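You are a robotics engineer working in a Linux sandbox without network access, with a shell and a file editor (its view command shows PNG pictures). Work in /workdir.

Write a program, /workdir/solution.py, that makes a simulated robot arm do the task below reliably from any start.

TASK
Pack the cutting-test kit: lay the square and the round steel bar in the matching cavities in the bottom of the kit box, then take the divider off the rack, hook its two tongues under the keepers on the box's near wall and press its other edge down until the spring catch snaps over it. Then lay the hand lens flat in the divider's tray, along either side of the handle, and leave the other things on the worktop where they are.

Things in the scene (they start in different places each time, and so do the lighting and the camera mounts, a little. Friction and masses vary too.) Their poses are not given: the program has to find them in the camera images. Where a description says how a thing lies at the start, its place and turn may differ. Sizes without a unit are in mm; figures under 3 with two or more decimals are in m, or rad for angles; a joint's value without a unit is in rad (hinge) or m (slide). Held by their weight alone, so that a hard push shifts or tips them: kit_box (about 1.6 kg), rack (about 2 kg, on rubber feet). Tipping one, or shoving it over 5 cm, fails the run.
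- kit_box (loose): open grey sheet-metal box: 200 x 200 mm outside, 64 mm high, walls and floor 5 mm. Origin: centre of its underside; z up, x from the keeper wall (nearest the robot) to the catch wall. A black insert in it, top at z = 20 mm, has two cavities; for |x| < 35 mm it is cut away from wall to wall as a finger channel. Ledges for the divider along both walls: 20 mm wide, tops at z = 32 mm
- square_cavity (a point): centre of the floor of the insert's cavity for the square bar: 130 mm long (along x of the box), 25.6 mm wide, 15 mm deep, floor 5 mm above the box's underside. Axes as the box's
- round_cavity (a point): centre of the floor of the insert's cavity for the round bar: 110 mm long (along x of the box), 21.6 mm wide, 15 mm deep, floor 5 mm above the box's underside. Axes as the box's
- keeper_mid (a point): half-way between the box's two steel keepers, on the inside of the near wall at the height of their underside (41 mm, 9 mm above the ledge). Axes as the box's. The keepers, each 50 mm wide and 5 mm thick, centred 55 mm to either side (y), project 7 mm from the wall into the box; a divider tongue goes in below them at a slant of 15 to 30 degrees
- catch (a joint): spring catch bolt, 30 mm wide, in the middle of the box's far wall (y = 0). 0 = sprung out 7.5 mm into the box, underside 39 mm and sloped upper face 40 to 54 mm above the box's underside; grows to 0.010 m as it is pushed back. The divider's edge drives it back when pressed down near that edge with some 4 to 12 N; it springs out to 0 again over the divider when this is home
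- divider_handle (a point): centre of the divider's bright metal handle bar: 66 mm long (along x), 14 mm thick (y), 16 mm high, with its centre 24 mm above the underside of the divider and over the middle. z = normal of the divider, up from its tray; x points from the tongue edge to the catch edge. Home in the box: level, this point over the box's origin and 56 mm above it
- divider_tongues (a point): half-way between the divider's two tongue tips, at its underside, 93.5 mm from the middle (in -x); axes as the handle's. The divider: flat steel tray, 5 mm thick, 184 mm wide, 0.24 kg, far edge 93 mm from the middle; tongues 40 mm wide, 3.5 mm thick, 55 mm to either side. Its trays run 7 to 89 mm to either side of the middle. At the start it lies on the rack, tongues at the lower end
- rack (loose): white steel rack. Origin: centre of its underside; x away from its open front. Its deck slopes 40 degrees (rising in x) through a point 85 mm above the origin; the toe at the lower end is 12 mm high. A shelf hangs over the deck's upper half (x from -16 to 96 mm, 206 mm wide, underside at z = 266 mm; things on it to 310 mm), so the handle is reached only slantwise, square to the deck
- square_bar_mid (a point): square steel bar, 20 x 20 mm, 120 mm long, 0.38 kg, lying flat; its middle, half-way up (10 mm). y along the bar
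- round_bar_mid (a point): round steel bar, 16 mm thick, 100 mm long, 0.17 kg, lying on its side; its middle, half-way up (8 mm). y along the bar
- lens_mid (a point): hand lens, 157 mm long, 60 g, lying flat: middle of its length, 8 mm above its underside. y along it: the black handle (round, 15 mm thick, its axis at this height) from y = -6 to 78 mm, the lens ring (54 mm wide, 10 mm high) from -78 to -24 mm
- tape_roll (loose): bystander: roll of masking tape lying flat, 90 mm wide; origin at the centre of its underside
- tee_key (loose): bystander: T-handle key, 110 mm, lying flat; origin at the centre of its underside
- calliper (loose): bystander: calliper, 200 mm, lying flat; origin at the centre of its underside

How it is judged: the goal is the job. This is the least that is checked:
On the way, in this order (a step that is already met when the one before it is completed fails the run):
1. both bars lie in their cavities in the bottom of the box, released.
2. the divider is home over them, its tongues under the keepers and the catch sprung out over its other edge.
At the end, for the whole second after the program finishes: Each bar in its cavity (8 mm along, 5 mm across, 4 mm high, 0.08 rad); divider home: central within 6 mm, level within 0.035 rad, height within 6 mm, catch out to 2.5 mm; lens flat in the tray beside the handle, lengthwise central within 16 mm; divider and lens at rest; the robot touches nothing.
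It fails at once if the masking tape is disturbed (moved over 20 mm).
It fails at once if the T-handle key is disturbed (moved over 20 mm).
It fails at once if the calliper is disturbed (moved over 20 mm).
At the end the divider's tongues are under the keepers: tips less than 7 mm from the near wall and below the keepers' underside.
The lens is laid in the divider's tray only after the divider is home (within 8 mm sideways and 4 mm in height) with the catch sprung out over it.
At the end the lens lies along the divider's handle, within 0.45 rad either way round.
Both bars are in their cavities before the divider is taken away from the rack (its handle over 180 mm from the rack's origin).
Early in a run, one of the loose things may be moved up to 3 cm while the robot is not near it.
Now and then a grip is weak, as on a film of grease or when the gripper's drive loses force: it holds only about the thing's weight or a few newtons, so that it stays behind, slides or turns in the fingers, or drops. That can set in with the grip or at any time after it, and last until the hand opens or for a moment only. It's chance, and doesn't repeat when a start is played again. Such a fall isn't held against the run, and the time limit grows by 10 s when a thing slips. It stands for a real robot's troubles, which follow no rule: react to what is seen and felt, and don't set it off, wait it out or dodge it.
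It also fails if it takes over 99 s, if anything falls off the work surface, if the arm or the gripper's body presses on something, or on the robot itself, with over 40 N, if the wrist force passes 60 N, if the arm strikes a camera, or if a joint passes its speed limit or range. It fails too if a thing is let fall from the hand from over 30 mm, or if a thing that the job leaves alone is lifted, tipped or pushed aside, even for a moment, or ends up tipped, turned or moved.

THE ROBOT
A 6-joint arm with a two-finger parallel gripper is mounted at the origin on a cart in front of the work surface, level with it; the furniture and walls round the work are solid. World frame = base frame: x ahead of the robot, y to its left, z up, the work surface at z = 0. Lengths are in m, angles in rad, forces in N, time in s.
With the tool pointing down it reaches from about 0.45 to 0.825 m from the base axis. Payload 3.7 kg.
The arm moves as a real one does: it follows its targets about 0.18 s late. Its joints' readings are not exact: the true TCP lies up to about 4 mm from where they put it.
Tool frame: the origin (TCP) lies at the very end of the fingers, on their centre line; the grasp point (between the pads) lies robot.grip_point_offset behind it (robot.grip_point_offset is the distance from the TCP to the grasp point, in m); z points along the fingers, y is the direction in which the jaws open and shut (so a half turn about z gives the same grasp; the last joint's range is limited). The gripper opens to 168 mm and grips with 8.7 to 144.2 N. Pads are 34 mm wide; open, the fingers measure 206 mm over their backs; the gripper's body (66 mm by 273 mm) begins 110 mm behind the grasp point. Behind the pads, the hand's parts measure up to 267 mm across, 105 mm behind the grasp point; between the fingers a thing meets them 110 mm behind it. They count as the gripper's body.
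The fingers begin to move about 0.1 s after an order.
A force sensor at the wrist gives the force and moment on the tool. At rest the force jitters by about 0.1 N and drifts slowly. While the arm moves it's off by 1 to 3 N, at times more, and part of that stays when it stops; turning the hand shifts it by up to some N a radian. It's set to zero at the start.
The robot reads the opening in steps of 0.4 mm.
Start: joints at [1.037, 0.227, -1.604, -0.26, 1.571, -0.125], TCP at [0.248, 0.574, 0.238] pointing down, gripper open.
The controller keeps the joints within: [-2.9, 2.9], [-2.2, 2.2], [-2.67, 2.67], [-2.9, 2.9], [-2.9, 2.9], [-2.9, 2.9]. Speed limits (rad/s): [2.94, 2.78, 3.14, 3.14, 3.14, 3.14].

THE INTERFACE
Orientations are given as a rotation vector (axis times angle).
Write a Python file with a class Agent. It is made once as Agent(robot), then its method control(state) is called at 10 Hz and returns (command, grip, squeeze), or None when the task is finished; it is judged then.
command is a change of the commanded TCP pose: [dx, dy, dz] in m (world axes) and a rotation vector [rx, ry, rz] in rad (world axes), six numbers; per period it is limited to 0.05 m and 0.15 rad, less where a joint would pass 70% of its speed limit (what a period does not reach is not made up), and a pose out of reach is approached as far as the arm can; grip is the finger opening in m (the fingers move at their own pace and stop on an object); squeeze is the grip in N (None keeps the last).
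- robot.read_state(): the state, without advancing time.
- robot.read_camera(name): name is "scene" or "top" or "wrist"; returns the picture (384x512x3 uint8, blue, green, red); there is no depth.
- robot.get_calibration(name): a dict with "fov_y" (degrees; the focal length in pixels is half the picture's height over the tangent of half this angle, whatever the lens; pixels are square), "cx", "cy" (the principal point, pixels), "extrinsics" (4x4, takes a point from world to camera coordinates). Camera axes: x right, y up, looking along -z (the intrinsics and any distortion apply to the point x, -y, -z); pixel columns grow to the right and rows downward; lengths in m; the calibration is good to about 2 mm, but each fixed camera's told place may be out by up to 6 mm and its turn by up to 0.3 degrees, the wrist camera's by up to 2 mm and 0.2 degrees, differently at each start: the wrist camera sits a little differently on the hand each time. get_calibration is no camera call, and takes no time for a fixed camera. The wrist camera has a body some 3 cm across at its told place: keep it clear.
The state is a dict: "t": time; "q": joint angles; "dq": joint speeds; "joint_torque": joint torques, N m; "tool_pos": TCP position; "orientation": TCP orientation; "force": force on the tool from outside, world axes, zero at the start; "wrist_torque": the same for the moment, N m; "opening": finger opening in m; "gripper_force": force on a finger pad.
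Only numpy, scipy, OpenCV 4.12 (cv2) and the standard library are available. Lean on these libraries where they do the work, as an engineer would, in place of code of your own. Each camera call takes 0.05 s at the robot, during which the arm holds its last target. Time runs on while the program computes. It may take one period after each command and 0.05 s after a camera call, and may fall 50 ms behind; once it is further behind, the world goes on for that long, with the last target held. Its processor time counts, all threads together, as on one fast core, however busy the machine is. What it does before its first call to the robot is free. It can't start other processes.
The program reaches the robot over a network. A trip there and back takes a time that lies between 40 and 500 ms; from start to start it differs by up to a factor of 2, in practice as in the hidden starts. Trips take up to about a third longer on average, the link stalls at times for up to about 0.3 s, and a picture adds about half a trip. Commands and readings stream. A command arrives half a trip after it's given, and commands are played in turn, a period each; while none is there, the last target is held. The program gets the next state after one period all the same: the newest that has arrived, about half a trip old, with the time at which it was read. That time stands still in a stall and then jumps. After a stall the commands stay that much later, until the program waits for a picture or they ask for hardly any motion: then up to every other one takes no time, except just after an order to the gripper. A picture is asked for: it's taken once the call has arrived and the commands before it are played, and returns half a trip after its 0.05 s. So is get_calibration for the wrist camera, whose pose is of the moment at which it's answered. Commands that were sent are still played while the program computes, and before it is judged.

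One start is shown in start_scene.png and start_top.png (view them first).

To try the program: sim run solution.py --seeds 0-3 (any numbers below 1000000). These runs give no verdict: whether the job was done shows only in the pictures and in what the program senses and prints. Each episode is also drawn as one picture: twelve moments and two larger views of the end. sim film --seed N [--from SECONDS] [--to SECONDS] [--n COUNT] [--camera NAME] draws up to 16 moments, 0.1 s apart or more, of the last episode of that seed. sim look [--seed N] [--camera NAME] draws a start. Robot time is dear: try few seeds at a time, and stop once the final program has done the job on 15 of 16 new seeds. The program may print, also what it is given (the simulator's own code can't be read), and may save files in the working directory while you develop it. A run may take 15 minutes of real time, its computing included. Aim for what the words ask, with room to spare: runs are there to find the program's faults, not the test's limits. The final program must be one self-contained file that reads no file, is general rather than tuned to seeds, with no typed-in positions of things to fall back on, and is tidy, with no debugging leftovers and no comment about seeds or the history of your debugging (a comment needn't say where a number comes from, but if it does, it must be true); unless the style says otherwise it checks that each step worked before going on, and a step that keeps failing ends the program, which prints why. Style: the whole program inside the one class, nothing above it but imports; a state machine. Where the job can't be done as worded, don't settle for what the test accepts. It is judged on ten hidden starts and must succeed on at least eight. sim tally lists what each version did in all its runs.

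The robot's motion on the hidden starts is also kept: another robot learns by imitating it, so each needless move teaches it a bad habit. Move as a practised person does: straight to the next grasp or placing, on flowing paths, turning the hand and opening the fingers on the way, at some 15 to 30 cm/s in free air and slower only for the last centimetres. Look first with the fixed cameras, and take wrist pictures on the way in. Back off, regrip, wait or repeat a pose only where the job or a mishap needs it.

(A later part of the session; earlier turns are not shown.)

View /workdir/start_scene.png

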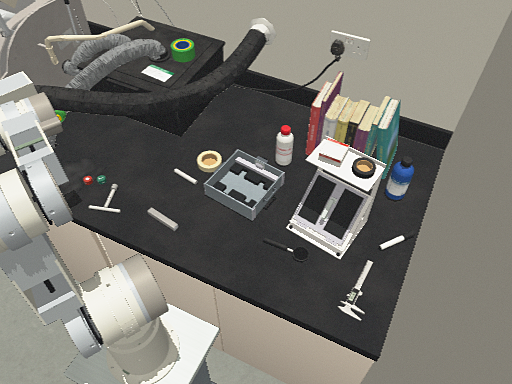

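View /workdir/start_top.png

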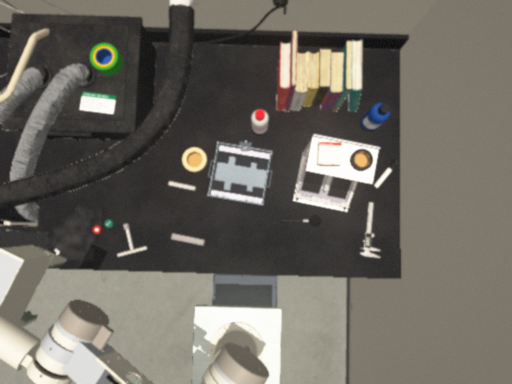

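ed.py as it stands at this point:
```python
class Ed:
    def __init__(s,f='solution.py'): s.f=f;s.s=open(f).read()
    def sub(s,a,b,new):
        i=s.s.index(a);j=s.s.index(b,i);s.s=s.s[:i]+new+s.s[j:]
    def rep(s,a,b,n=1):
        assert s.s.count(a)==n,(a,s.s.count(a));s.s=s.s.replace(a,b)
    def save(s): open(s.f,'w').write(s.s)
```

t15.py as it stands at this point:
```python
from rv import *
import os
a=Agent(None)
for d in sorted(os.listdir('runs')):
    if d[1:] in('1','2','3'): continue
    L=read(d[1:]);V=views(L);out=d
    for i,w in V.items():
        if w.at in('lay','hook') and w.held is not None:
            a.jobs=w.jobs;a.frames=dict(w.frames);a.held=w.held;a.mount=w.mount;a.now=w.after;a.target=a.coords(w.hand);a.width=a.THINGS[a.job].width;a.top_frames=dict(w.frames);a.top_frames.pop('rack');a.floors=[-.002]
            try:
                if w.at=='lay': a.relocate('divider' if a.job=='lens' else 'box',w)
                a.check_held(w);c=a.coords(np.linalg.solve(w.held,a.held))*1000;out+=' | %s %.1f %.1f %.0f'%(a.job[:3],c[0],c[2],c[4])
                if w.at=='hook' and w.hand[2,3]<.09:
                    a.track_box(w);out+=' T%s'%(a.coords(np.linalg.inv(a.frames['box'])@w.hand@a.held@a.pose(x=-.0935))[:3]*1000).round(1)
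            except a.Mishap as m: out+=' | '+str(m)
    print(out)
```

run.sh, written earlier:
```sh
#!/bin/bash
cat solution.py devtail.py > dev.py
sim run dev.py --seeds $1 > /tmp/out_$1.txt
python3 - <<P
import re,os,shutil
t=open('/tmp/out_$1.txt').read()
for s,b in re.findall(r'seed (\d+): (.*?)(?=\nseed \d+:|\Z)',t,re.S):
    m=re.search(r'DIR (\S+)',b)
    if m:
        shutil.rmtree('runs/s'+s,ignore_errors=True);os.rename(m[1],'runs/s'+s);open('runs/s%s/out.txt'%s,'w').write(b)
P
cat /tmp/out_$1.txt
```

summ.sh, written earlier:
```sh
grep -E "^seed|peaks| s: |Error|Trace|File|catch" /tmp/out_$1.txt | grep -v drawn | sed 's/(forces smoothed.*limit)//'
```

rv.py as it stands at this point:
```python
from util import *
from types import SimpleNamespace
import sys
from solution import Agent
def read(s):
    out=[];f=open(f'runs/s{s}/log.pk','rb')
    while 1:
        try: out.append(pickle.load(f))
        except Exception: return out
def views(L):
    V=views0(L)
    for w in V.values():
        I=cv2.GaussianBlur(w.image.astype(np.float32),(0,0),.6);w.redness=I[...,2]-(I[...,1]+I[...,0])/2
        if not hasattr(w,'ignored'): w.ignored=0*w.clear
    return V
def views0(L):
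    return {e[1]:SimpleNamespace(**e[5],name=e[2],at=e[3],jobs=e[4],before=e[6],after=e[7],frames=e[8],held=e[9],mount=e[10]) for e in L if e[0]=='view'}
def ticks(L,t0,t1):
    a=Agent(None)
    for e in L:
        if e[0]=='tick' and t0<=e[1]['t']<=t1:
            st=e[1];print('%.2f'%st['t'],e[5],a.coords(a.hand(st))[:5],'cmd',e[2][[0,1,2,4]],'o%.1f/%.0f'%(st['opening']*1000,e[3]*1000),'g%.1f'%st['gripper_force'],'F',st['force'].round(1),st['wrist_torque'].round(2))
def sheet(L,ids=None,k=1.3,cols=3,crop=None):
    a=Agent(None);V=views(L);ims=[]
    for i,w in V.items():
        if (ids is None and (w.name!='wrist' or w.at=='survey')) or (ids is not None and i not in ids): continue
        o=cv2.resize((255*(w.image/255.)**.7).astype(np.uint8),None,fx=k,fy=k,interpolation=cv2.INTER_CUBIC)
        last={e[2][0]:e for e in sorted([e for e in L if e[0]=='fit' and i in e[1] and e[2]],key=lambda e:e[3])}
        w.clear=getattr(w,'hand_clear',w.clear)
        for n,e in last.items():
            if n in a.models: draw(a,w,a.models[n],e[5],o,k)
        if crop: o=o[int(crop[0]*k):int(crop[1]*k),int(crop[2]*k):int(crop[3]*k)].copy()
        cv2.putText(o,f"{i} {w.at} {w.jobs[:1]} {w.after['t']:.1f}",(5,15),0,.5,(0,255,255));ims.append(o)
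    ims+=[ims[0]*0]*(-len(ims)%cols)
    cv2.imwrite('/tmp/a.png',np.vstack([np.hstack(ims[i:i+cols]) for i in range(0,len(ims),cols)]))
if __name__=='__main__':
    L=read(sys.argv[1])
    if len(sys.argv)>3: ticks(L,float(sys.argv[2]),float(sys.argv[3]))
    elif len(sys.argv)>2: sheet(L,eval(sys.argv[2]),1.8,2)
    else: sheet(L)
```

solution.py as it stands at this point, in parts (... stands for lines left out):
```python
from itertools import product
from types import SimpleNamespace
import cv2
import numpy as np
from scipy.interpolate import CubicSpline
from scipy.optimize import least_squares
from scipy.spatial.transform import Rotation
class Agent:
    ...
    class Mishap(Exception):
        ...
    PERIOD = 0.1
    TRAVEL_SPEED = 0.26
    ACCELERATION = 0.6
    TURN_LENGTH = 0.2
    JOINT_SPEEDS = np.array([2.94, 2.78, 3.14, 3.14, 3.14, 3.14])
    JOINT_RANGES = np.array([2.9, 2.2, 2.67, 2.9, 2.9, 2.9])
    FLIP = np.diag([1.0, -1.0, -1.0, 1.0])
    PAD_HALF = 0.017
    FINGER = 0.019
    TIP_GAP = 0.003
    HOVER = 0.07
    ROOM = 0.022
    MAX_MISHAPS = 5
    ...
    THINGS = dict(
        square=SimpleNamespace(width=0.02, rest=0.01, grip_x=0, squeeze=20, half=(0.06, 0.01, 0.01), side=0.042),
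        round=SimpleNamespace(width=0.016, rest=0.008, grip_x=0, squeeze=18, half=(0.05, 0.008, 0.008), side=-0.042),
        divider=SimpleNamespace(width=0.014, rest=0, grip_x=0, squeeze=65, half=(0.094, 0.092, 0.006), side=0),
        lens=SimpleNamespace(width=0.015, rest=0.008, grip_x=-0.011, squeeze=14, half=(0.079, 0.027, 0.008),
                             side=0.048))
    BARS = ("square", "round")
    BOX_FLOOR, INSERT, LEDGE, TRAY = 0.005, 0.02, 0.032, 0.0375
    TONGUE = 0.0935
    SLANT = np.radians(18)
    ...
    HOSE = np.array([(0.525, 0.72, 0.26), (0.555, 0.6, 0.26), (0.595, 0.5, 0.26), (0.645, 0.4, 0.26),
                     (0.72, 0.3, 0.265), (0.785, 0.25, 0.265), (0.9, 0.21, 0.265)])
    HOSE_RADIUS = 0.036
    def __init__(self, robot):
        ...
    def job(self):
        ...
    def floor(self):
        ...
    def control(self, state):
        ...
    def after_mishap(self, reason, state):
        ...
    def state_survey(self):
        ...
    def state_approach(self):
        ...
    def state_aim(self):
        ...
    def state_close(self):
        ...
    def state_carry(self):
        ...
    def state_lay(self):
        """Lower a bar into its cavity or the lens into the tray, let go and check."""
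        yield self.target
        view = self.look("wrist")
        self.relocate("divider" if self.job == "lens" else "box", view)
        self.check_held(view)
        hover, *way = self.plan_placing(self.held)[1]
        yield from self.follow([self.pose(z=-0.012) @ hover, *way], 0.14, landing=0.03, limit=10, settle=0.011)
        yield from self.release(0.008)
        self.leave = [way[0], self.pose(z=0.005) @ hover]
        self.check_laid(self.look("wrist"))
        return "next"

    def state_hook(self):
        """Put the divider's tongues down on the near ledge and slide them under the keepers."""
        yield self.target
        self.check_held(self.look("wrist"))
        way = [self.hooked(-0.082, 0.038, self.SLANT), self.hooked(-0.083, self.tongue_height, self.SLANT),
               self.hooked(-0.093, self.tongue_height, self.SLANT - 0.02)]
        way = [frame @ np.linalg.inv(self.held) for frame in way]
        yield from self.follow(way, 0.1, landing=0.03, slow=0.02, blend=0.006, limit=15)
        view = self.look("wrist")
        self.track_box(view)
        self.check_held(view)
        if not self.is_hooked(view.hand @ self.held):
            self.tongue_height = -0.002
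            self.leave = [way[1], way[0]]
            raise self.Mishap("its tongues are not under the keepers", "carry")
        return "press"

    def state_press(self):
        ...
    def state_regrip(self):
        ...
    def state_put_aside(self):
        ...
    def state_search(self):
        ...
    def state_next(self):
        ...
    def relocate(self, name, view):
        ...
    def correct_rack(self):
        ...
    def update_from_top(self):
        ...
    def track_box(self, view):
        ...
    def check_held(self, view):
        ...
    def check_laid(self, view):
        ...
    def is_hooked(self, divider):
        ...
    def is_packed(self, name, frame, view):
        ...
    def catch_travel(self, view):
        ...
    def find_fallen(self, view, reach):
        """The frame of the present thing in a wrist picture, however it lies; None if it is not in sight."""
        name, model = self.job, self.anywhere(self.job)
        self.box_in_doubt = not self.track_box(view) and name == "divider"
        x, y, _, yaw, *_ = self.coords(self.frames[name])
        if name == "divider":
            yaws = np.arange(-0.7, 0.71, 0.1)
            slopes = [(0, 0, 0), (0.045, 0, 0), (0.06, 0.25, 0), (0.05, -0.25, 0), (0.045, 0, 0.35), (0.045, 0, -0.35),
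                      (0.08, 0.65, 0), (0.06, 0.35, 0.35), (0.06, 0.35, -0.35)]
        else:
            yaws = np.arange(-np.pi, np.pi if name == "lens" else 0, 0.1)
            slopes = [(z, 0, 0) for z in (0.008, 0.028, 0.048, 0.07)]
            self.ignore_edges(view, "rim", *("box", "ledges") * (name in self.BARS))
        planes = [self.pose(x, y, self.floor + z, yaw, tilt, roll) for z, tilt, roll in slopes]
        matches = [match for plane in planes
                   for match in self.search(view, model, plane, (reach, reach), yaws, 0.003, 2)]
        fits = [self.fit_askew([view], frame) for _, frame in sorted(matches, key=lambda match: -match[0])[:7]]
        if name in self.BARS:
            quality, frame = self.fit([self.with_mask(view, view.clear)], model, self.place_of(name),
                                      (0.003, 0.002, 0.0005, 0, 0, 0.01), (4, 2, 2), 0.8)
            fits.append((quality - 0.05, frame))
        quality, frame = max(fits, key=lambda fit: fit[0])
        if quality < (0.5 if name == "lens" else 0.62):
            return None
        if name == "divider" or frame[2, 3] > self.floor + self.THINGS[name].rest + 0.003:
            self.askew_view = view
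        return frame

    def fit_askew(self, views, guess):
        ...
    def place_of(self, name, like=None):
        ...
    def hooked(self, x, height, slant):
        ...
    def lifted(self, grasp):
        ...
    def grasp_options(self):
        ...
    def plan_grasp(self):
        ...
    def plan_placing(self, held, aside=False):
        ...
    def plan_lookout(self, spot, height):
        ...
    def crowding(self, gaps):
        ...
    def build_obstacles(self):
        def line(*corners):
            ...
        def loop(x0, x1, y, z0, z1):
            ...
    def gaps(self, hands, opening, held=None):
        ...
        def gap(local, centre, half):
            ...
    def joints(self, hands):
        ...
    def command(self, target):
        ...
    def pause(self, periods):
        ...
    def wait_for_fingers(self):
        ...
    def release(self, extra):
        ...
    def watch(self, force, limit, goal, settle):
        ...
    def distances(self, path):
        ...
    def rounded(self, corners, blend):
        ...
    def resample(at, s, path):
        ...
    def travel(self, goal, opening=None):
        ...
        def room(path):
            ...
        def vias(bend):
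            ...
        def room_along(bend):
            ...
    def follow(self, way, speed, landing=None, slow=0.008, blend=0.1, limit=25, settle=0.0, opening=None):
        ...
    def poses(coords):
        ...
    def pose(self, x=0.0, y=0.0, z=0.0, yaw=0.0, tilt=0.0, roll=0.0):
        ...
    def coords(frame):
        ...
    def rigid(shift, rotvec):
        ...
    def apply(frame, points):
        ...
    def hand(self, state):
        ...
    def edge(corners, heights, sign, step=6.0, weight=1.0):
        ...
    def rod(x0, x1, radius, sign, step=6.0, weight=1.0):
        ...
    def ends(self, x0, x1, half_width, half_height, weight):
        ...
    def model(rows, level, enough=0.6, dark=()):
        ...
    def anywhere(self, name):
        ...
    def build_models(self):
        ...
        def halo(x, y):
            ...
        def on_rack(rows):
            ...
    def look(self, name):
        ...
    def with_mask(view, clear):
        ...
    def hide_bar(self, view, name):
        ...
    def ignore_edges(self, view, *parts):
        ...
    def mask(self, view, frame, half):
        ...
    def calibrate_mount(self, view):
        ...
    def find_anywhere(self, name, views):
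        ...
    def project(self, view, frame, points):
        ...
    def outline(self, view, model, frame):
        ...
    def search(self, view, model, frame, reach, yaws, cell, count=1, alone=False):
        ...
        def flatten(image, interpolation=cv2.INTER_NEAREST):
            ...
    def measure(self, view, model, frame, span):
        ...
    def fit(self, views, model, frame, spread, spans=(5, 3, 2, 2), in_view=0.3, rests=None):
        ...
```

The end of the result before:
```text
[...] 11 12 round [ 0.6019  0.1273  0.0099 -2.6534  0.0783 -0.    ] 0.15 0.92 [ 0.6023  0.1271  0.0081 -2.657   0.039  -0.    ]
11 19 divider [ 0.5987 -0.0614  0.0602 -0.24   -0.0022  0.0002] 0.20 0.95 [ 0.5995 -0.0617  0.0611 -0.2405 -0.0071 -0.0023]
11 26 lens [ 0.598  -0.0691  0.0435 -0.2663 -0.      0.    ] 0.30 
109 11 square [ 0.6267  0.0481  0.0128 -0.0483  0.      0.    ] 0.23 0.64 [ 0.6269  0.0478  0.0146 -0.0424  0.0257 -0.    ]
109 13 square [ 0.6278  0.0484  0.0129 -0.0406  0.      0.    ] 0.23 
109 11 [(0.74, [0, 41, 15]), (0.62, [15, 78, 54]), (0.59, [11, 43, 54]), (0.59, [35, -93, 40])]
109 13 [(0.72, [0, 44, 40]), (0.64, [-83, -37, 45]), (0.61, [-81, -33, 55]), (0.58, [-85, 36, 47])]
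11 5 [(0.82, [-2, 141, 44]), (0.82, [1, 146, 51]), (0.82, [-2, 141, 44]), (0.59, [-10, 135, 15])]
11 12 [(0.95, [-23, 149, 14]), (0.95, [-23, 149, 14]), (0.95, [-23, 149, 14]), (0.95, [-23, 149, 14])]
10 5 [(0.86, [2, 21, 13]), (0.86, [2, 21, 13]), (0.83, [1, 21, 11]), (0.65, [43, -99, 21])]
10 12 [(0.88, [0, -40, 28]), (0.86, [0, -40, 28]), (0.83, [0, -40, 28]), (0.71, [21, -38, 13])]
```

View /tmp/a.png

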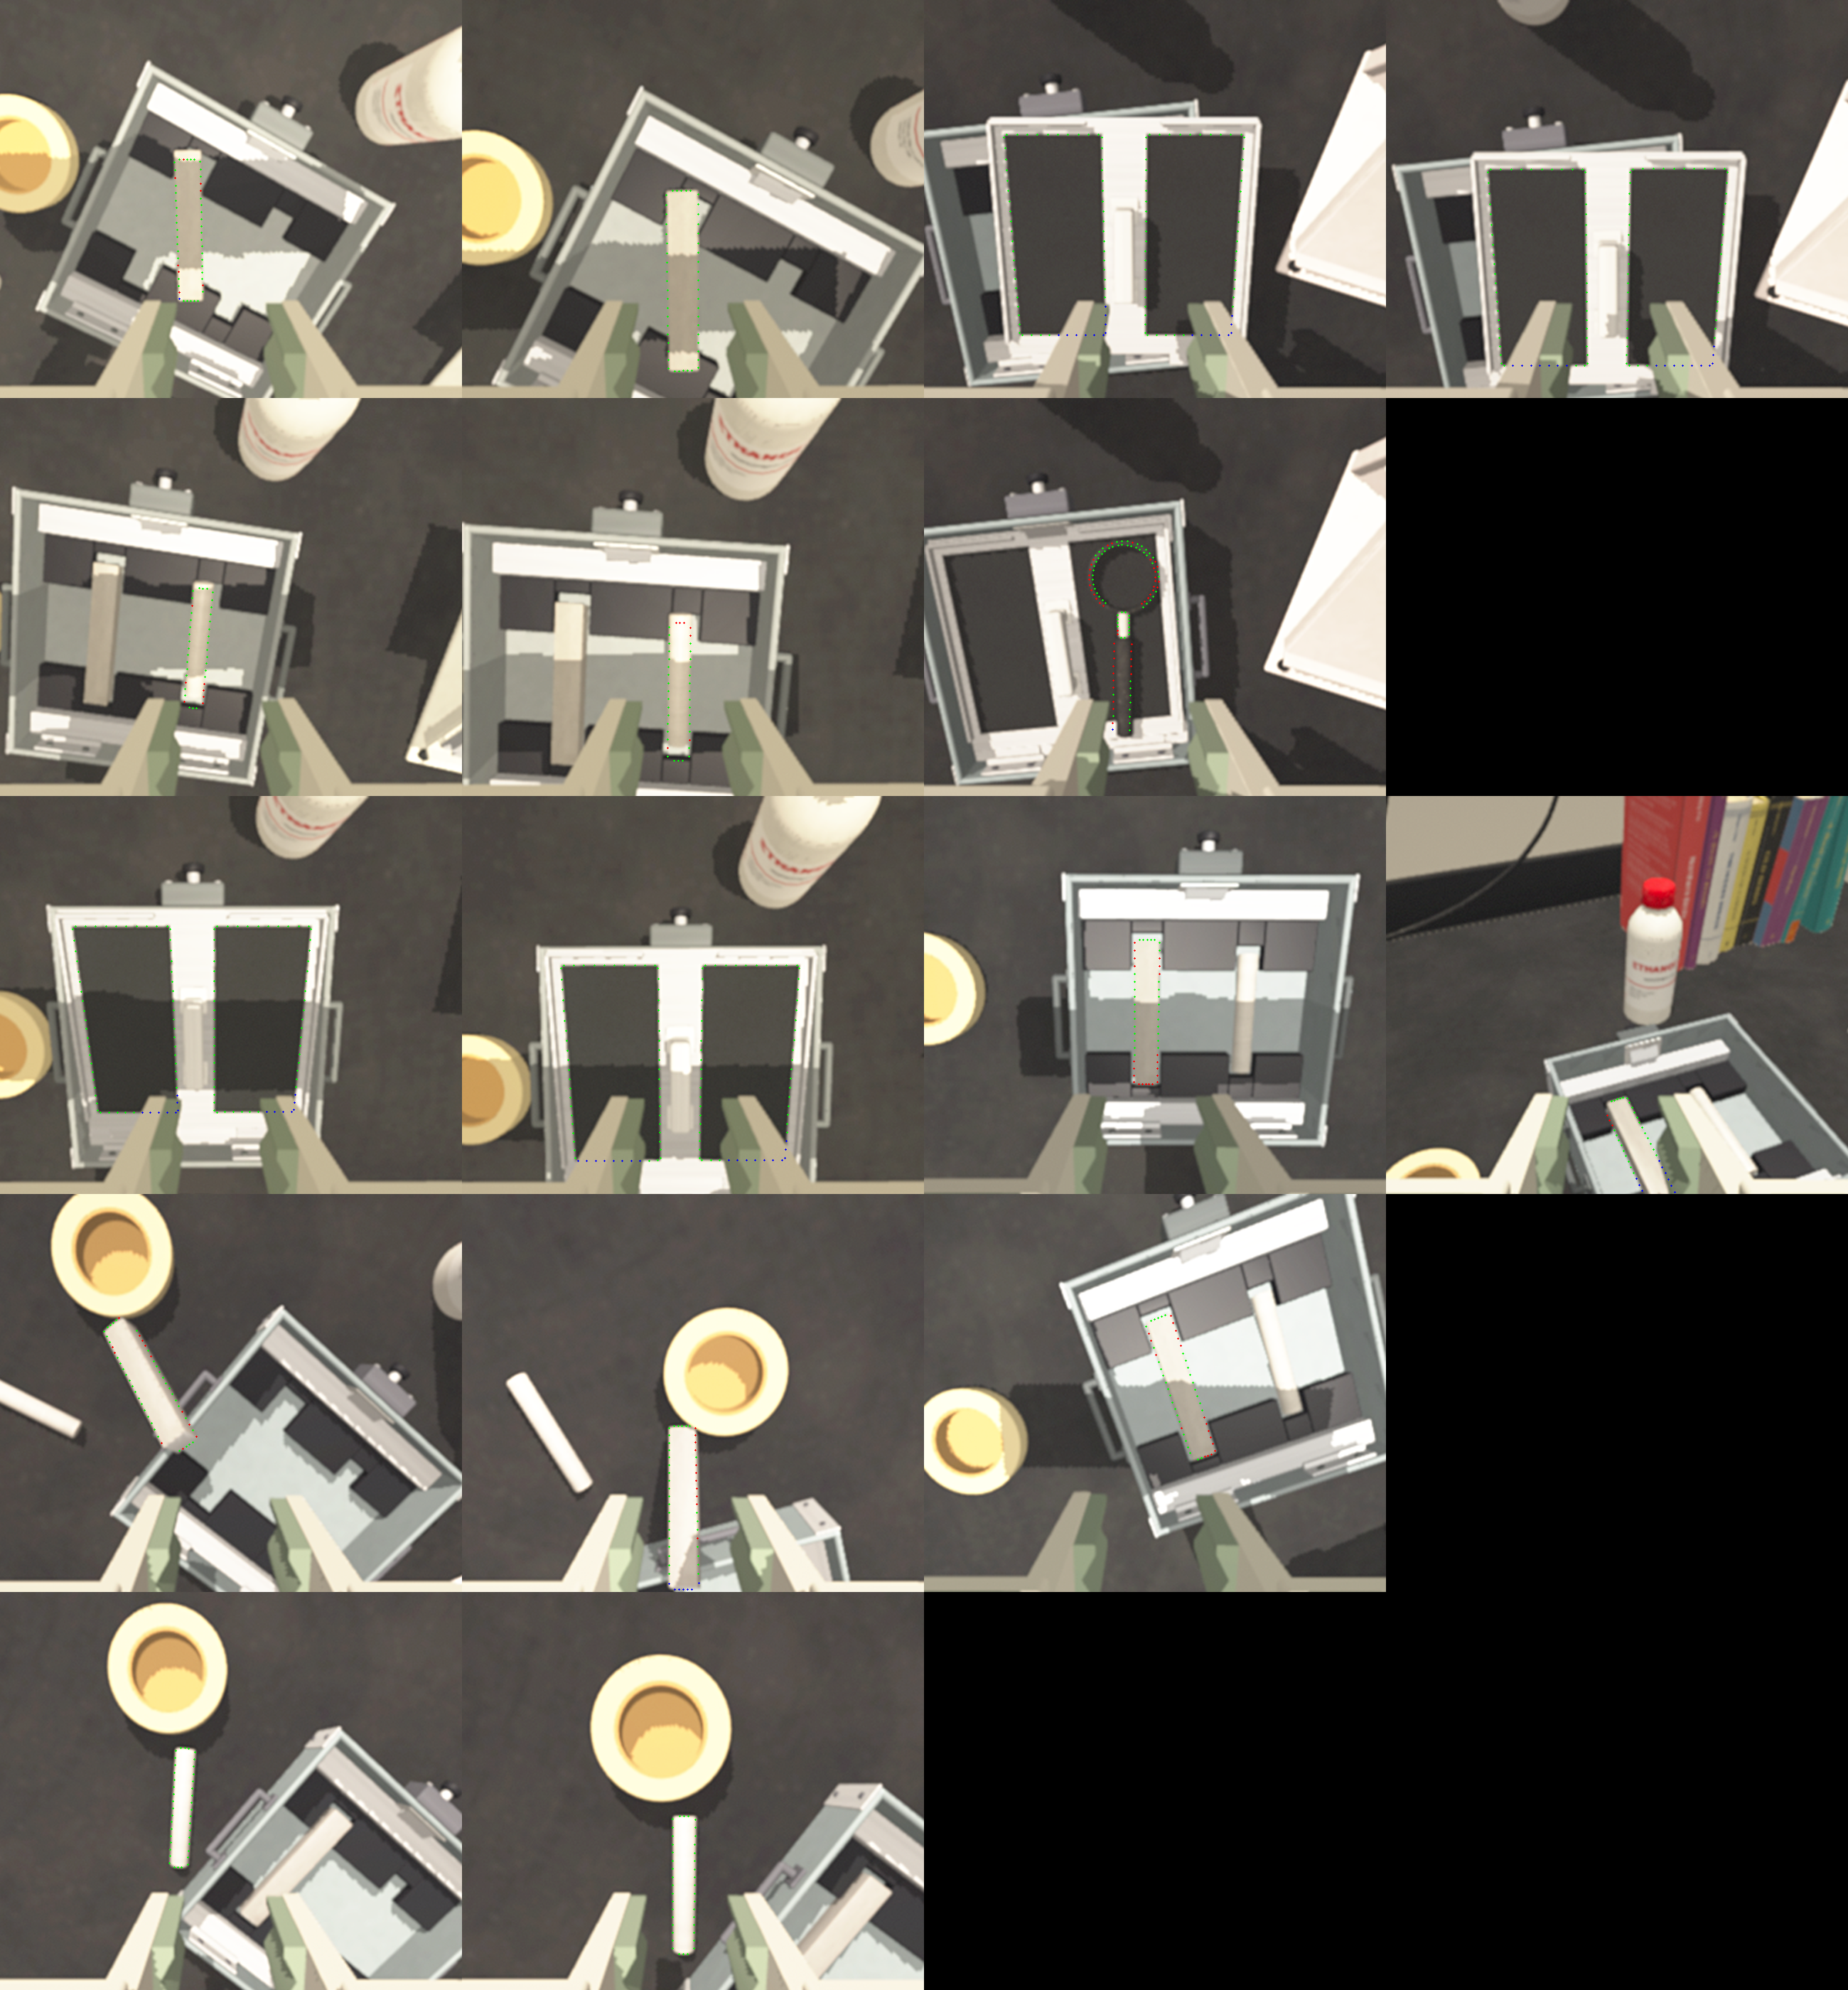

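```bash
cd /workdir && python3 - <<'P'
from ed import Ed
e=Ed();R=e.rep
R('if quality < (0.5 if name == "lens" else 0.62):','if quality < (0.5 if name == "lens" else 0.67):')
e.save()
P
cat > presstail.py <<'P'

_Dev = Agent
class Agent(_Dev):
    def __init__(s,r):
        super().__init__(r); s.tongue_height=0.0065
P
cat solution.py devtail.py presstail.py > pdev.py; sim run pdev.py --seeds 106 > /tmp/out_106.txt; d=$(grep -o 'runs/[0-9_]*' /tmp/out_106.txt | head -1); mv runs/s106 /tmp/s106old; mv $d runs/s106; cut -c1-170 /tmp/out_106.txt | sed -n '1,3p;/hook/,200p'; mv runs/s109 /tmp/s109old; ./run.sh 109 > /dev/null; bash summ.sh 109; python3 rv.py 106 26.5 36 | awk 'NR%2'; python3 t15.py | grep s10[69]
```

```text
seed 106: ran (47.02 s, 0.68 s of it while the program computed)
  peaks (forces smoothed over 0.04 s; joint_speed as a share of its limit): {'wrist_N': 15.73, 'joint_speed': 0.32}
  printed:
    26.3 hook ['divider'] [ 0.5746  0.0244  0.1178 -0.0053  0.3142 -0.    ] cpu 0.00
       fit 13 ['divider'] 1.00 [ 0.5787  0.0225  0.1065 -0.0075  0.3169 -0.    ] d [-0.      0.0001 -0.0006  0.0006 -0.0007  0.0004]
       fit 14 ['rim'] 1.00 [ 0.5679  0.0245 -0.003  -0.0007  0.      0.    ] d [-0.0036  0.0001 -0.      0.0046  0.      0.    ]
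       fit 14 ['rim'] 1.00 [ 0.5679  0.0245 -0.0029  0.0001  0.      0.    ] d [ 0.0013 -0.      0.      0.0053  0.      0.    ]
       fit 14 ['rim'] 0.18 [ 0.5616  0.0248 -0.0029 -0.0035  0.      0.    ] d [-0.      0.0004  0.      0.0018  0.      0.    ]
       fit 14 ['divider'] 1.00 [ 0.5698  0.025   0.0645 -0.0051  0.3039 -0.0002] d [ 0.0001 -0.     -0.0002  0.0001  0.0041 -0.0002]
    28.4 s: divider: its tongues are not under the keepers
    28.1 carry ['divider'] [ 0.5668  0.0244  0.0757 -0.0059  0.3004 -0.0002] cpu 0.02
    29.1 hook ['divider'] [ 0.5707  0.0244  0.1186 -0.0014  0.3108  0.0001] cpu 0.00
       fit 15 ['divider'] 1.00 [ 0.5759  0.0248  0.1056 -0.001   0.3125 -0.0003] d [-0.0001  0.      0.0002  0.0002 -0.005   0.0003]
       fit 16 ['rim'] 1.00 [ 0.5673  0.0251 -0.0029 -0.0065  0.      0.    ] d [-0.0006  0.0006  0.     -0.0058  0.      0.    ]
       fit 16 ['rim'] 1.00 [ 0.5673  0.0252 -0.0029 -0.0069  0.      0.    ] d [ 0.0044  0.0007  0.0001 -0.0062  0.      0.    ]
       fit 16 ['rim'] 0.25 [ 0.5579  0.0245 -0.0029 -0.0008  0.      0.    ] d [-0.      0.      0.     -0.0001  0.      0.    ]
       fit 16 ['divider'] 1.00 [ 0.5665  0.0251  0.0563 -0.0011  0.3004  0.0014] d [-0.      0.     -0.0002 -0.0004 -0.0009  0.0001]
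    31.1 press ['divider'] [ 0.5609  0.0245  0.0658 -0.0022  0.2816 -0.0002] cpu 0.02
       fit 17 ['rim'] 0.81 [ 0.5674  0.0249 -0.0028 -0.0076  0.      0.    ] d [ 0.     -0.0002  0.0002 -0.0011  0.      0.    ]
       fit 17 ['rim'] 0.63 [ 0.5612  0.0255 -0.0027 -0.0139  0.      0.    ] d [-0.0012  0.0004  0.0002 -0.0073  0.      0.    ]
       fit 17 ['rim'] 0.52 [ 0.5579  0.0252 -0.0026 -0.0092  0.      0.    ] d [ 0.0005 -0.      0.0003 -0.0027  0.      0.    ]
       fit 17 ['divider'] 1.00 [ 0.5674  0.0253  0.0298 -0.0046 -0.0047  0.0048] d [ 0.0001  0.0004  0.0006  0.003  -0.0047  0.0048]
       fit 17 ['divider'] 1.00 [ 0.5675  0.0253  0.0299 -0.0047 -0.004   0.0047] d [ 0.0004  0.0004 -0.005   0.003  -0.064   0.0048]
       fit 17 ['divider'] 0.56 [ 0.5705  0.0256  0.035  -0.0019  0.1889 -0.0024] d [ 0.0036  0.0007 -0.0059  0.0057  0.0689 -0.0017]
       catch -0.0005000000000000004
    33.8 approach ['lens'] [ 0.5671  0.025   0.0466 -0.007  -0.0276 -0.0005] cpu 0.03
    36.4 aim ['lens'] [ 0.4149 -0.1969  0.074  -1.6618  0.      0.    ] cpu 0.00
       fit 18 ['lens'] 0.73 [ 0.4095 -0.2062  0.007  -1.656   0.      0.    ] d [-0.0013  0.0005 -0.      0.0058  0.      0.    ]
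       fit 18 ['lens'] 0.41 [ 0.416  -0.1561  0.0071 -1.719   0.      0.    ] d [-0.0017 -0.0004  0.      0.0928  0.      0.    ]
    38.0 close ['lens'] [ 0.4105 -0.1952  0.003  -1.656   0.      0.    ] cpu 0.00
    38.6 carry ['lens'] [ 0.4105 -0.1952  0.006  -1.656   0.      0.    ] cpu 0.15
    41.2 lay ['lens'] [ 0.5587  0.073   0.0997 -0.0076  0.      0.    ] cpu 0.00
       fit 19 ['divider'] 1.00 [ 0.5672  0.0256  0.0292 -0.0093 -0.0056  0.0032] d [-0.0003  0.0003 -0.0006 -0.0047 -0.0009 -0.0016]
       fit 19 ['divider'] 0.73 [ 0.5325  0.0265  0.0313 -0.0084 -0.0061  0.0038] d [ 0.      0.0011  0.0013 -0.0038 -0.0014 -0.0009]
       fit 19 ['lens'] 0.71 [ 0.5698  0.0715  0.103  -0.0177  0.0013 -0.0007] d [ 0.0006 -0.0001 -0.0011 -0.0011  0.     -0.    ]
       fit 20 ['lens'] 0.41 [0.5697 0.0727 0.0428 3.1321 0.0005 0.    ] d [-0.      0.0003  0.0001 -0.0018  0.0005  0.    ]
    43.5 s: lens: it does not seem to lie in its place
    43.3 search ['lens'] [ 0.5587  0.073   0.0425 -0.0076  0.      0.    ] cpu 0.01
       FOUND 21 [ 0.5704  0.0744  0.0445 -0.0289 -0.      0.    ]
    45.0 next [] [ 0.5247  0.0733  0.15   -0.0076  0.      0.    ] cpu 0.34
    45.6 s: the kit is packed
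    45.6 done [] [ 0.5247  0.0733  0.15   -0.0076  0.      0.    ] cpu 0.00
seed 106 drawn, picture: /workdir/pics/film_59_106.png
1 run
seed 109: ran (45.92 s, 0.56 s of it while the program computed)
  peaks : {'wrist_N': 19.15, 'joint_speed': 0.33}
       catch -0.0010000000000000009
    36.4 s: lens: it has slipped out of the fingers
    44.5 s: the kit is packed
26.70 hook [ 0.5747  0.0239  0.1185 -0.0063  0.3157] cmd [0.5744 0.0243 0.1074 0.3148] o13.8/0 g65.0 F [ 0.3 -1.1 -1.5] [-0.    1.06  0.02]
26.91 hook [ 0.5755  0.0242  0.1175 -0.0058  0.3179] cmd [0.574  0.0243 0.0934 0.3149] o13.8/0 g65.0 F [ 0.6 -0.8 -0.7] [0.01 1.05 0.02]
27.10 hook [ 0.575   0.0243  0.1051 -0.0059  0.3166] cmd [0.5738 0.0243 0.0865 0.3149] o13.8/0 g65.0 F [ 0.5 -0.3 -1.8] [0.01 1.06 0.02]
27.31 hook [ 0.5734  0.0245  0.0914 -0.0061  0.3126] cmd [0.5734 0.0243 0.0809 0.3145] o13.8/0 g65.0 F [ 0.9 -0.3 -1.4] [-0.01  1.08  0.01]
27.50 hook [ 0.574   0.0244  0.0867 -0.006   0.3163] cmd [0.5704 0.0243 0.0766 0.3082] o13.8/0 g65.0 F [ 0.9 -0.7 -0.9] [-0.01  1.04  0.02]
27.67 hook [ 0.5734  0.0245  0.0819 -0.006   0.3154] cmd [0.5655 0.0244 0.0754 0.2976] o13.8/0 g65.0 F [ 1.1 -1.2 -1.6] [-0.01  1.05  0.03]
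27.91 hook [ 0.5697  0.0247  0.077  -0.0063  0.3075] cmd [0.5643 0.0244 0.0752 0.2949] o13.8/0 g65.0 F [ 0.8 -0.7 -1.4] [0.   1.03 0.02]
28.10 carry [ 0.5672  0.0249  0.077  -0.006   0.3028] cmd [0.5668 0.0244 0.0757 0.3004] o13.8/0 g65.0 F [ 6.1  0.2 -3.1] [-0.05 -0.69  0.  ]
28.55 carry [ 0.5655  0.025   0.077  -0.0058  0.2994] cmd [0.5738 0.0243 0.0898 0.3148] o13.8/0 g65.0 F [ 7.  -0.7 -1.9] [-0.06 -0.84 -0.  ]
28.73 carry [ 0.5676  0.0247  0.0774 -0.0057  0.3033] cmd [0.574  0.0243 0.1089 0.3144] o13.8/0 g65.0 F [ 0.8  0.3 -3. ] [0.01 1.14 0.02]
28.96 carry [ 0.5725  0.0242  0.0928 -0.0054  0.3107] cmd [0.5713 0.0244 0.1172 0.3113] o13.8/0 g65.0 F [ 1.6 -1.4 -2.5] [-0.    1.02  0.02]
29.15 hook [ 0.5743  0.0243  0.1109 -0.005   0.3184] cmd [0.5707 0.0244 0.1186 0.3108] o13.8/0 g65.0 F [ 1.1 -1.7 -1.1] [0.01 1.05 0.02]
29.57 hook [ 0.5709  0.0247  0.1185 -0.0015  0.3115] cmd [0.5708 0.0244 0.1081 0.3151] o13.8/0 g65.0 F [ 0.9 -0.4 -1.9] [0.01 1.05 0.01]
29.77 hook [ 0.5713  0.0246  0.1182 -0.0014  0.3146] cmd [0.5704 0.0244 0.0905 0.3157] o13.8/0 g65.0 F [ 1.5 -0.2 -0.7] [-0.    1.02  0.02]
29.96 hook [ 0.5711  0.0246  0.1061 -0.0015  0.317 ] cmd [0.5701 0.0244 0.0809 0.3157] o13.8/0 g65.0 F [ 0.7 -0.5 -1.3] [-0.02  1.07  0.03]
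30.17 hook [ 0.5697  0.0247  0.0885 -0.0018  0.3131] cmd [0.57   0.0244 0.0751 0.3157] o13.8/0 g65.0 F [ 1.9  0.  -2.1] [-0.01  1.09  0.02]
30.35 hook [ 0.57    0.0246  0.0811 -0.0018  0.3154] cmd [0.5687 0.0244 0.0698 0.3133] o13.8/0 g65.0 F [ 1.1 -0.7 -1.2] [-0.01  1.07  0.01]
30.57 hook [ 0.5702  0.0246  0.0755 -0.0015  0.3174] cmd [0.5642 0.0244 0.0673 0.3036] o13.8/0 g65.0 F [ 1.7 -1.3 -0.9] [-0.    1.04  0.01]
30.76 hook [ 0.5679  0.0248  0.07   -0.0016  0.3121] cmd [0.5606 0.0244 0.0667 0.2957] o13.8/0 g65.0 F [ 1.8 -1.1  1.4] [0.11 0.85 0.01]
30.96 hook [ 0.5653  0.0248  0.0693 -0.0016  0.3081] cmd [0.5606 0.0244 0.0667 0.2957] o13.8/0 g65.0 F [ 3.1 -0.2  8.1] [ 0.07  0.34 -0.  ]
31.37 press [ 0.5622  0.025   0.0688 -0.0015  0.3018] cmd [0.5615 0.0247 0.0638 0.2498] o13.8/0 g65.0 F [ 2.9 -0.6  6.9] [0.07 0.33 0.  ]
31.53 press [ 0.5616  0.0249  0.0678 -0.0018  0.2946] cmd [0.5628 0.025  0.0595 0.1847] o13.8/0 g65.0 F [ 4.1  0.2 16. ] [ 0.31 -0.03  0.05]
31.77 press [ 0.5625  0.0246  0.064  -0.0041  0.241 ] cmd [0.5643 0.0251 0.0543 0.1212] o13.8/0 g65.0 F [ 2.  -0.6  3.1] [0.04 0.58 0.02]
31.97 press [ 0.5627  0.0247  0.0595 -0.006   0.1875] cmd [0.5655 0.0251 0.0496 0.065 ] o13.8/0 g65.0 F [ 1.5 -1.1  2.7] [0.02 0.6  0.03]
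32.15 press [ 0.5638  0.0249  0.0547 -0.0069  0.1304] cmd [0.566  0.025  0.0475 0.0361] o13.8/0 g65.0 F [ 1.7 -0.7 -0.7] [0.   0.46 0.02]
32.38 press [ 0.5655  0.0249  0.0506 -0.0069  0.0717] cmd [0.5663 0.025  0.0465 0.0209] o13.8/0 g65.0 F [-0.9 -0.2 -1.3] [0.   0.56 0.01]
32.58 press [ 0.5658  0.0248  0.0482 -0.0072  0.0406] cmd [0.5665 0.025  0.0456 0.0068] o13.8/0 g65.0 F [-1.7 -0.3  0.6] [-0.    0.65  0.01]
32.77 press [ 0.5658  0.0251  0.0466 -0.007   0.0215] cmd [ 0.5667  0.025   0.0448 -0.0074] o13.8/0 g65.0 F [-2.3 -0.7 -0.8] [-0.01  0.88  0.01]
32.96 press [ 0.5663  0.0252  0.046  -0.0069  0.0087] cmd [ 0.5669  0.025   0.044  -0.0205] o13.8/0 g65.0 F [-2.  -1.  -0.9] [0.   0.82 0.01]
33.17 press [ 0.5667  0.0252  0.0453 -0.0069 -0.0058] cmd [ 0.567   0.025   0.0436 -0.0276] o13.8/0 g65.0 F [-1.6 -1.3 -1.3] [0.02 0.77 0.02]
33.38 press [ 0.5674  0.0252  0.0448 -0.0069 -0.0175] cmd [ 0.567   0.025   0.0436 -0.0276] o13.8/0 g65.0 F [ 0.8 -0.8 -2. ] [ 0.   -0.04  0.02]
33.57 press [ 0.5677  0.0253  0.0447 -0.0069 -0.0234] cmd [ 0.567   0.025   0.0436 -0.0276] o13.8/30 g65.0 F [ 0.2 -0.6  1.6] [ 0.19 -0.2   0.03]
33.76 approach [ 0.5674  0.0251  0.0444 -0.007  -0.0255] cmd [ 0.5671  0.025   0.0466 -0.0276] o17.2/30 g0.0 F [ 1.1 -0.5  0.5] [-0.01 -0.07  0.02]
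34.20 approach [ 0.5669  0.0251  0.0439 -0.007  -0.0271] cmd [ 0.5677  0.025   0.0697 -0.0276] o29.9/30 g0.0 F [ 0.4 -0.3  0.9] [-0.01 -0.07  0.02]
34.40 approach [ 0.5657  0.0252  0.0489 -0.007  -0.0318] cmd [ 0.5598  0.0129  0.0879 -0.026 ] o29.9/45 g0.0 F [ 0.2 -1.  -1.6] [-0.   -0.09  0.02]
34.60 approach [ 0.5674  0.0244  0.0725 -0.0173 -0.025 ] cmd [ 0.5422 -0.0128  0.0902 -0.0229] o29.9/45 g0.0 F [1.6 0.4 0.7] [ 0.03 -0.09  0.03]
34.81 approach [ 0.5616  0.0142  0.0872 -0.0959 -0.0218] cmd [ 0.5237 -0.0395  0.0879 -0.0195] o42.6/45 g0.0 F [1.8 1.1 1. ] [ 0.1  -0.13  0.02]
35.00 approach [ 0.5461 -0.0084  0.0912 -0.2585 -0.0205] cmd [ 0.5053 -0.0662  0.0855 -0.0162] o44.9/45 g0.0 F [ 1.7 -0.   1.3] [ 0.   -0.07  0.02]
35.21 approach [ 0.5269 -0.0362  0.0895 -0.4623 -0.0179] cmd [ 0.4868 -0.0929  0.0832 -0.0129] o44.9/45 g0.0 F [-0.1 -0.3  0.9] [-0.02 -0.05  0.02]
35.39 approach [ 0.51   -0.0607  0.0873 -0.6445 -0.0151] cmd [ 0.4683 -0.1196  0.0808 -0.0096] o44.9/45 g0.0 F [ 0.4 -2.5  1.3] [-0.03 -0.04  0.02]
35.62 approach [ 0.4892 -0.0908  0.0847 -0.8684 -0.0112] cmd [ 0.4499 -0.1463  0.0785 -0.0063] o44.9/45 g0.0 F [ 0.4 -0.   0.3] [-0.03 -0.03  0.01]
35.81 approach [ 0.4716 -0.1162  0.0824 -1.0593 -0.0083] cmd [ 0.4322 -0.1718  0.0762 -0.0031] o44.9/45 g0.0 F [ 0.6 -1.8  1.3] [-0.04 -0.02  0.  ]
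s106 | rou 0.0 0.0 0 | squ 0.0 0.0 0 | div -0.0 -0.6 -1 | div 0.1 -0.2 4 T[-87.4   0.9  39.4] | div -0.1 0.2 -5 | div -0.0 -0.2 -1 T[-90.2  -0.5  31.5] | len 0.0 0.0 0
s109 | rou -0.0 0.0 0 | squ 0.0 0.0 0 | div -0.1 -0.1 -11 | div -0.0 -0.1 -0 T[-90.7   0.6  33.4] | len 0.0 0.0 0
```

```bash
cd /workdir && python3 rv.py 109 0 50 | awk '{s=$0; sub(/.*F \[/,"",s); sub(/\].*/,"",s); split(s,f," "); if (f[1]^2+f[2]^2+f[3]^2>36) print}' | cut -c1-190; cat > t17.py <<'P'
from rv import *
import os
a=Agent(None);ims=[]
for d in sorted(os.listdir('runs')):
    if d[1:] in('1','2','3'): continue
    L=read(d[1:]);V=views(L)
    F=[e for e in L if e[0]=='fit' and e[2]==['lens']]
    print(d,[(e[6],round(float(e[3]),2)) for e in F if e[6]in('aim','lay')][:6], max([e[3] for e in F if e[6]=='search'],default=''))
    F=[e for e in F if e[6]=='lay']
    if F and d in('s106','s14','s19','s109'):
        e=F[-1];w=V[e[1][0]];o=cv2.resize((255*(w.image/255.)**.6).astype(np.uint8),None,fx=4,fy=4,interpolation=cv2.INTER_CUBIC);draw(a,w,a.models['lens'],e[5],o,4);ims.append(o[380:1120,780:1260])
cv2.imwrite('/tmp/a.png',np.hstack(ims))
P
python3 t17.py
```

View /tmp/a.png

```text
16.32 carry [0.6009 0.1702 0.0913 1.1209 0.1253] cmd [0.611  0.1226 0.0912 0.1379] o19.8/0 g20.0 F [-0.1  1.2 -6.3] [-0.31  0.39  0.04]
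19.12 lay [ 0.6332  0.0474  0.0141 -0.0451  0.152 ] cmd [0.6332 0.0474 0.0141 0.152 ] o19.8/0 g20.0 F [-4.9 -0.7 15.4] [ 0.09  1.26 -0.04]
19.22 lay [ 0.6351  0.0473  0.0141 -0.0451  0.1568] cmd [0.6332 0.0474 0.0141 0.152 ] o19.8/0 g20.0 F [-2.9  0.3 17.9] [ 0.13  1.01 -0.04]
19.32 lay [ 0.6357  0.0472  0.0141 -0.0451  0.1585] cmd [0.6332 0.0474 0.0141 0.152 ] o19.8/0 g20.0 F [-3.   0.  17.3] [ 0.1   0.93 -0.03]
24.68 close [ 0.5707 -0.3382  0.0914 -0.2562  0.6992] cmd [ 0.5709 -0.3383  0.0906  0.6979] o13.8/0 g65.0 F [-6.3  3.1  3.2] [0.94 2.58 0.22]
24.77 carry [ 0.5707 -0.3383  0.0915 -0.2563  0.6993] cmd [ 0.5691 -0.3379  0.0928  0.6979] o13.8/0 g65.0 F [-5.3  2.8  2.5] [0.9  2.57 0.2 ]
25.18 carry [ 0.5662 -0.3357  0.0971 -0.2556  0.6989] cmd [ 0.5384 -0.3219  0.1329  0.6892] o13.8/0 g65.0 F [ 6.6 -1.2 -0.3] [0.14 0.36 0.  ]
36.41 approach [ 0.4384 -0.1474  0.0097 -1.3937 -0.0015] cmd [ 0.444  -0.1434  0.0466  0.0011] o8.6/45 g11.4 F [-1.3 -0.4 14.8] [-0.13  0.99  0.02]
s0 [('aim', 0.86), ('aim', 0.51), ('lay', 0.87), ('lay', 0.75)] 
s10 [('aim', 0.81), ('aim', 0.44), ('lay', 0.87), ('lay', 0.79)] 
s106 [('aim', 0.73), ('aim', 0.41), ('lay', 0.71), ('lay', 0.41)] 0.7669376693766935
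s109 [('aim', 0.91), ('aim', 0.45), ('aim', 0.9), ('aim', 0.46), ('lay', 0.88), ('lay', 0.86)] 
s11 [('aim', 0.74), ('aim', 0.46)] 0.7476125511596178
s12 [('aim', 0.93), ('aim', 0.47), ('lay', 0.84), ('lay', 0.58)] 
s13 [('aim', 0.81), ('aim', 0.34), ('lay', 0.88), ('lay', 0.77)] 
s14 [('aim', 0.76), ('aim', 0.36), ('lay', 0.77), ('lay', 0.67)] 
s15 [('aim', 0.85), ('aim', 0.4), ('lay', 0.88), ('lay', 0.86), ('lay', 0.84), ('lay', 0.78)] 
s17 [('aim', 0.86), ('aim', 0.45), ('lay', 0.83), ('lay', 0.82)] 
s19 [('aim', 0.78), ('aim', 0.4), ('lay', 0.82), ('lay', 0.7)] 
s4 [('aim', 0.87), ('aim', 0.44), ('aim', 0.84), ('aim', 0.47), ('lay', 0.88), ('lay', 0.81)] 
s5 [('aim', 0.95), ('aim', 0.52), ('lay', 0.91), ('lay', 0.88)] 
s6 [('aim', 0.93), ('aim', 0.5), ('lay', 0.84), ('lay', 0.79)] 
s7 [('aim', 0.82), ('aim', 0.41), ('lay', 0.87), ('lay', 0.87)] 
s8 [('aim', 0.79), ('aim', 0.54), ('lay', 0.71), ('lay', 0.88)] 
s9 [('aim', 0.91), ('aim', 0.47), ('lay', 0.73), ('lay', 0.74)]
```

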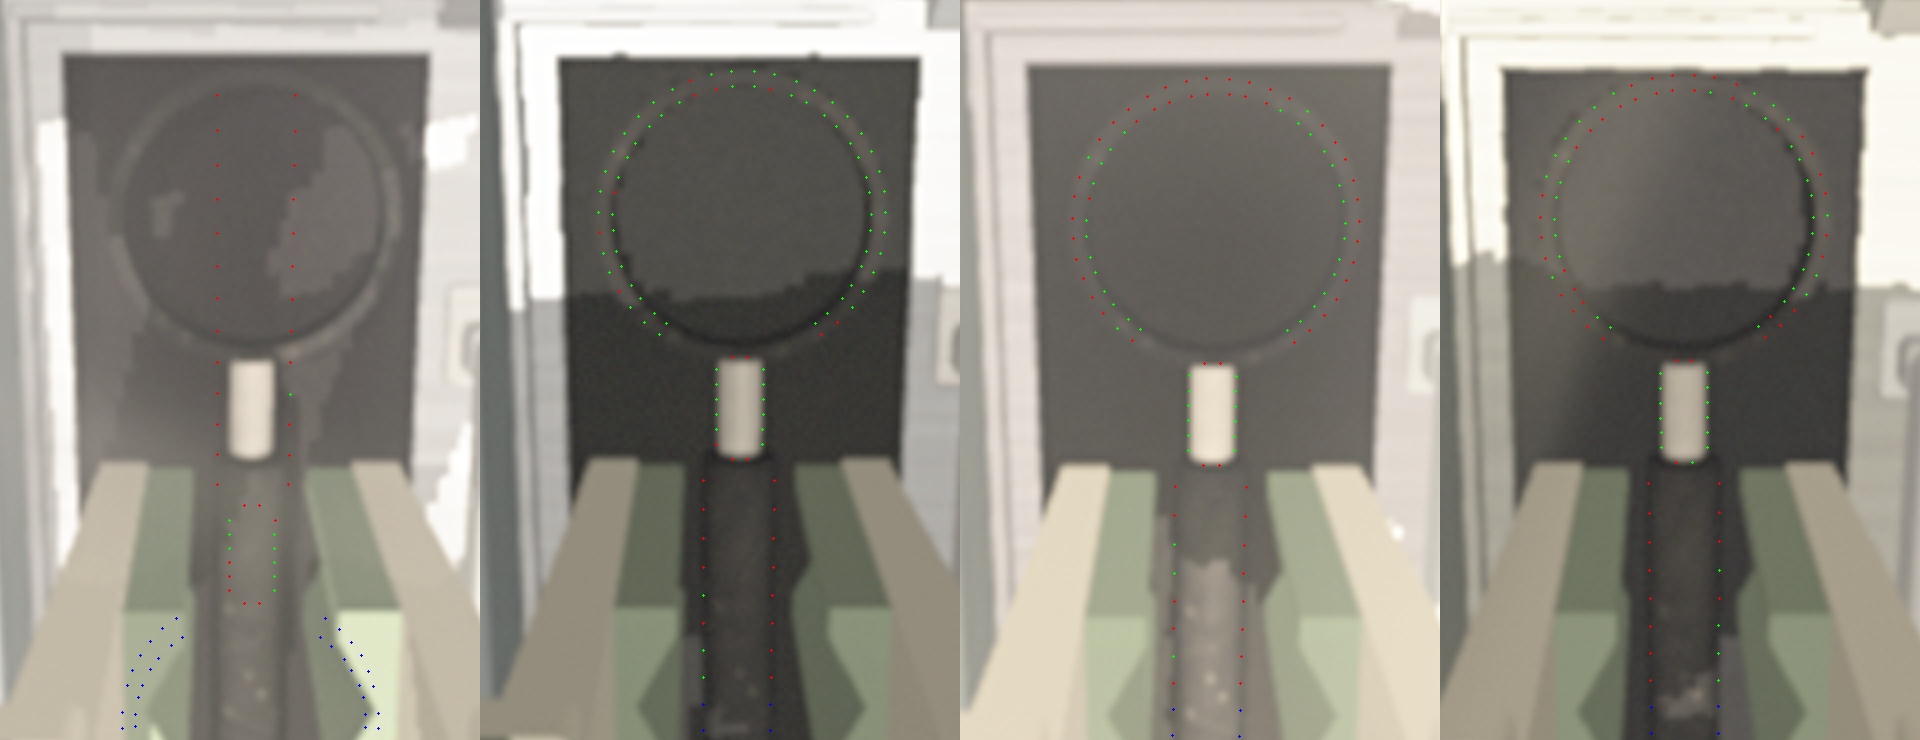

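```bash
cd /workdir && python3 - <<'P'
from ed import Ed
e=Ed();R=e.rep
R('''limit=10, settle=0.011)
''','''limit=10, settle=0.011)
        self.frames[self.job] = way[-1] @ self.held
''')
R("self.hooked(-0.093, self.tongue_height","self.hooked(-0.094, self.tongue_height")
R('''            self.ignore_edges(view, "rim", *("box", "ledges") * (name in self.BARS))
''','''            self.ignore_edges(view, *(("rim",) if name == "lens" else ("box", "ledges")))
''')
e.save()
P
awk 'length>120{print FNR": "$0}' solution.py; sed -n 183,236p solution.py; md5sum solution.py
cat > fin.sh <<'P'
sim run solution.py --seeds $1 | tee /tmp/fin_$1.txt | grep -v "drawn\|printed" | sed 's/(forces smoothed.*limit)//'
P
bash fin.sh 110-115
```

```text
        yield from self.travel(self.plan_placing(self.held, self.aside)[1][0])
        return "put_aside" if self.aside else "hook" if self.job == "divider" else "lay"

    def state_lay(self):
        """Lower a bar into its cavity or the lens into the tray, let go and check."""
        yield self.target
        view = self.look("wrist")
        self.relocate("divider" if self.job == "lens" else "box", view)
        self.check_held(view)
        hover, *way = self.plan_placing(self.held)[1]
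        yield from self.follow([self.pose(z=-0.012) @ hover, *way], 0.14, landing=0.03, limit=10, settle=0.011)
        self.frames[self.job] = way[-1] @ self.held
        yield from self.release(0.008)
        self.leave = [way[0], self.pose(z=0.005) @ hover]
        self.check_laid(self.look("wrist"))
        return "next"

    def state_hook(self):
        """Put the divider's tongues down on the near ledge and slide them under the keepers."""
        yield self.target
        self.check_held(self.look("wrist"))
        way = [self.hooked(-0.082, 0.038, self.SLANT), self.hooked(-0.083, self.tongue_height, self.SLANT),
               self.hooked(-0.094, self.tongue_height, self.SLANT - 0.02)]
        way = [frame @ np.linalg.inv(self.held) for frame in way]
        yield from self.follow(way, 0.1, landing=0.03, slow=0.02, blend=0.006, limit=15)
        view = self.look("wrist")
        self.track_box(view)
        self.check_held(view)
        if not self.is_hooked(view.hand @ self.held):
            self.tongue_height = -0.002
            self.leave = [way[1], way[0]]
            raise self.Mishap("its tongues are not under the keepers", "carry")
        return "press"

    def state_press(self):
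        """Swing the far edge down past the catch; the tongues' play under the keepers takes up any excess."""
        way = [self.hooked(-0.0942, height, slant) for height, slant in ((0.001, 0.17), (0.001, 0.06), (0.004, -0.03))]
        slant = self.coords(self.pose(*self.target) @ self.held)[4]
        way = [frame @ np.linalg.inv(self.held) for frame in way if self.coords(frame)[4] < slant]
        yield from self.follow(way, 0.07, landing=0.015, slow=0.012, limit=24, settle=np.inf)
        yield self.target
        yield from self.release(0.016)
        self.leave = [self.pose(*self.target) @ self.pose(z=0.05)]
        view = self.look("wrist")
        self.track_box(view)
        guesses = [self.place_of("divider")] + [self.hooked(-0.094, 0, slant) for slant in (0.06, 0.12)]
        spread = (0.005, 0.005, 0.005, 0.02, 0.05, 0.02)
        fits = [self.fit([view], self.models["divider"], guess, spread) for guess in guesses]
        quality, self.frames["divider"] = max(fits, key=lambda fit: fit[0])
        if quality < 0.7 or not self.is_hooked(self.frames["divider"]):
            raise self.Mishap("it is not seated in the box", "search")
        if not self.is_packed("divider", self.frames["divider"], view):
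            raise self.Mishap("the catch has not snapped over it", "regrip")
        return "next"
eb3e1bfeedee9e847476bbfdbc8efe85  solution.py
seed 110: ran (49.52 s, 0.44 s of it while the program computed)
  peaks : {'wrist_N': 7.73, 'joint_speed': 0.32}
    6.1 s: square: it has slipped out of the fingers
    18.5 s: round: it has slipped out of the fingers
    48.1 s: the kit is packed
seed 111: ran (41.36 s, 0.68 s of it while the program computed)
  peaks : {'wrist_N': 7.32, 'joint_speed': 0.31}
    40.0 s: the kit is packed
seed 112: ran (50.08 s, 0.44 s of it while the program computed)
  peaks : {'wrist_N': 13.3, 'joint_speed': 0.31}
    6.0 s: round: it has slipped out of the fingers
    19.1 s: square: it has slipped out of the fingers
    48.7 s: the kit is packed
seed 113: ran (44.21 s, 0.5 s of it while the program computed)
  peaks : {'wrist_N': 15.45, 'joint_speed': 0.39}
    42.8 s: the kit is packed
seed 114: ran (41.88 s, 0.43 s of it while the program computed)
  peaks : {'wrist_N': 13.53, 'joint_speed': 0.41}
    40.5 s: the kit is packed
seed 115: ran (49.68 s, 0.57 s of it while the program computed)
  peaks : {'wrist_N': 22.71, 'joint_speed': 0.54}
    13.2 s: round: it lies differently than was thought
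    39.5 s: lens: it has slipped out of the fingers
    48.2 s: the kit is packed
6 run
```

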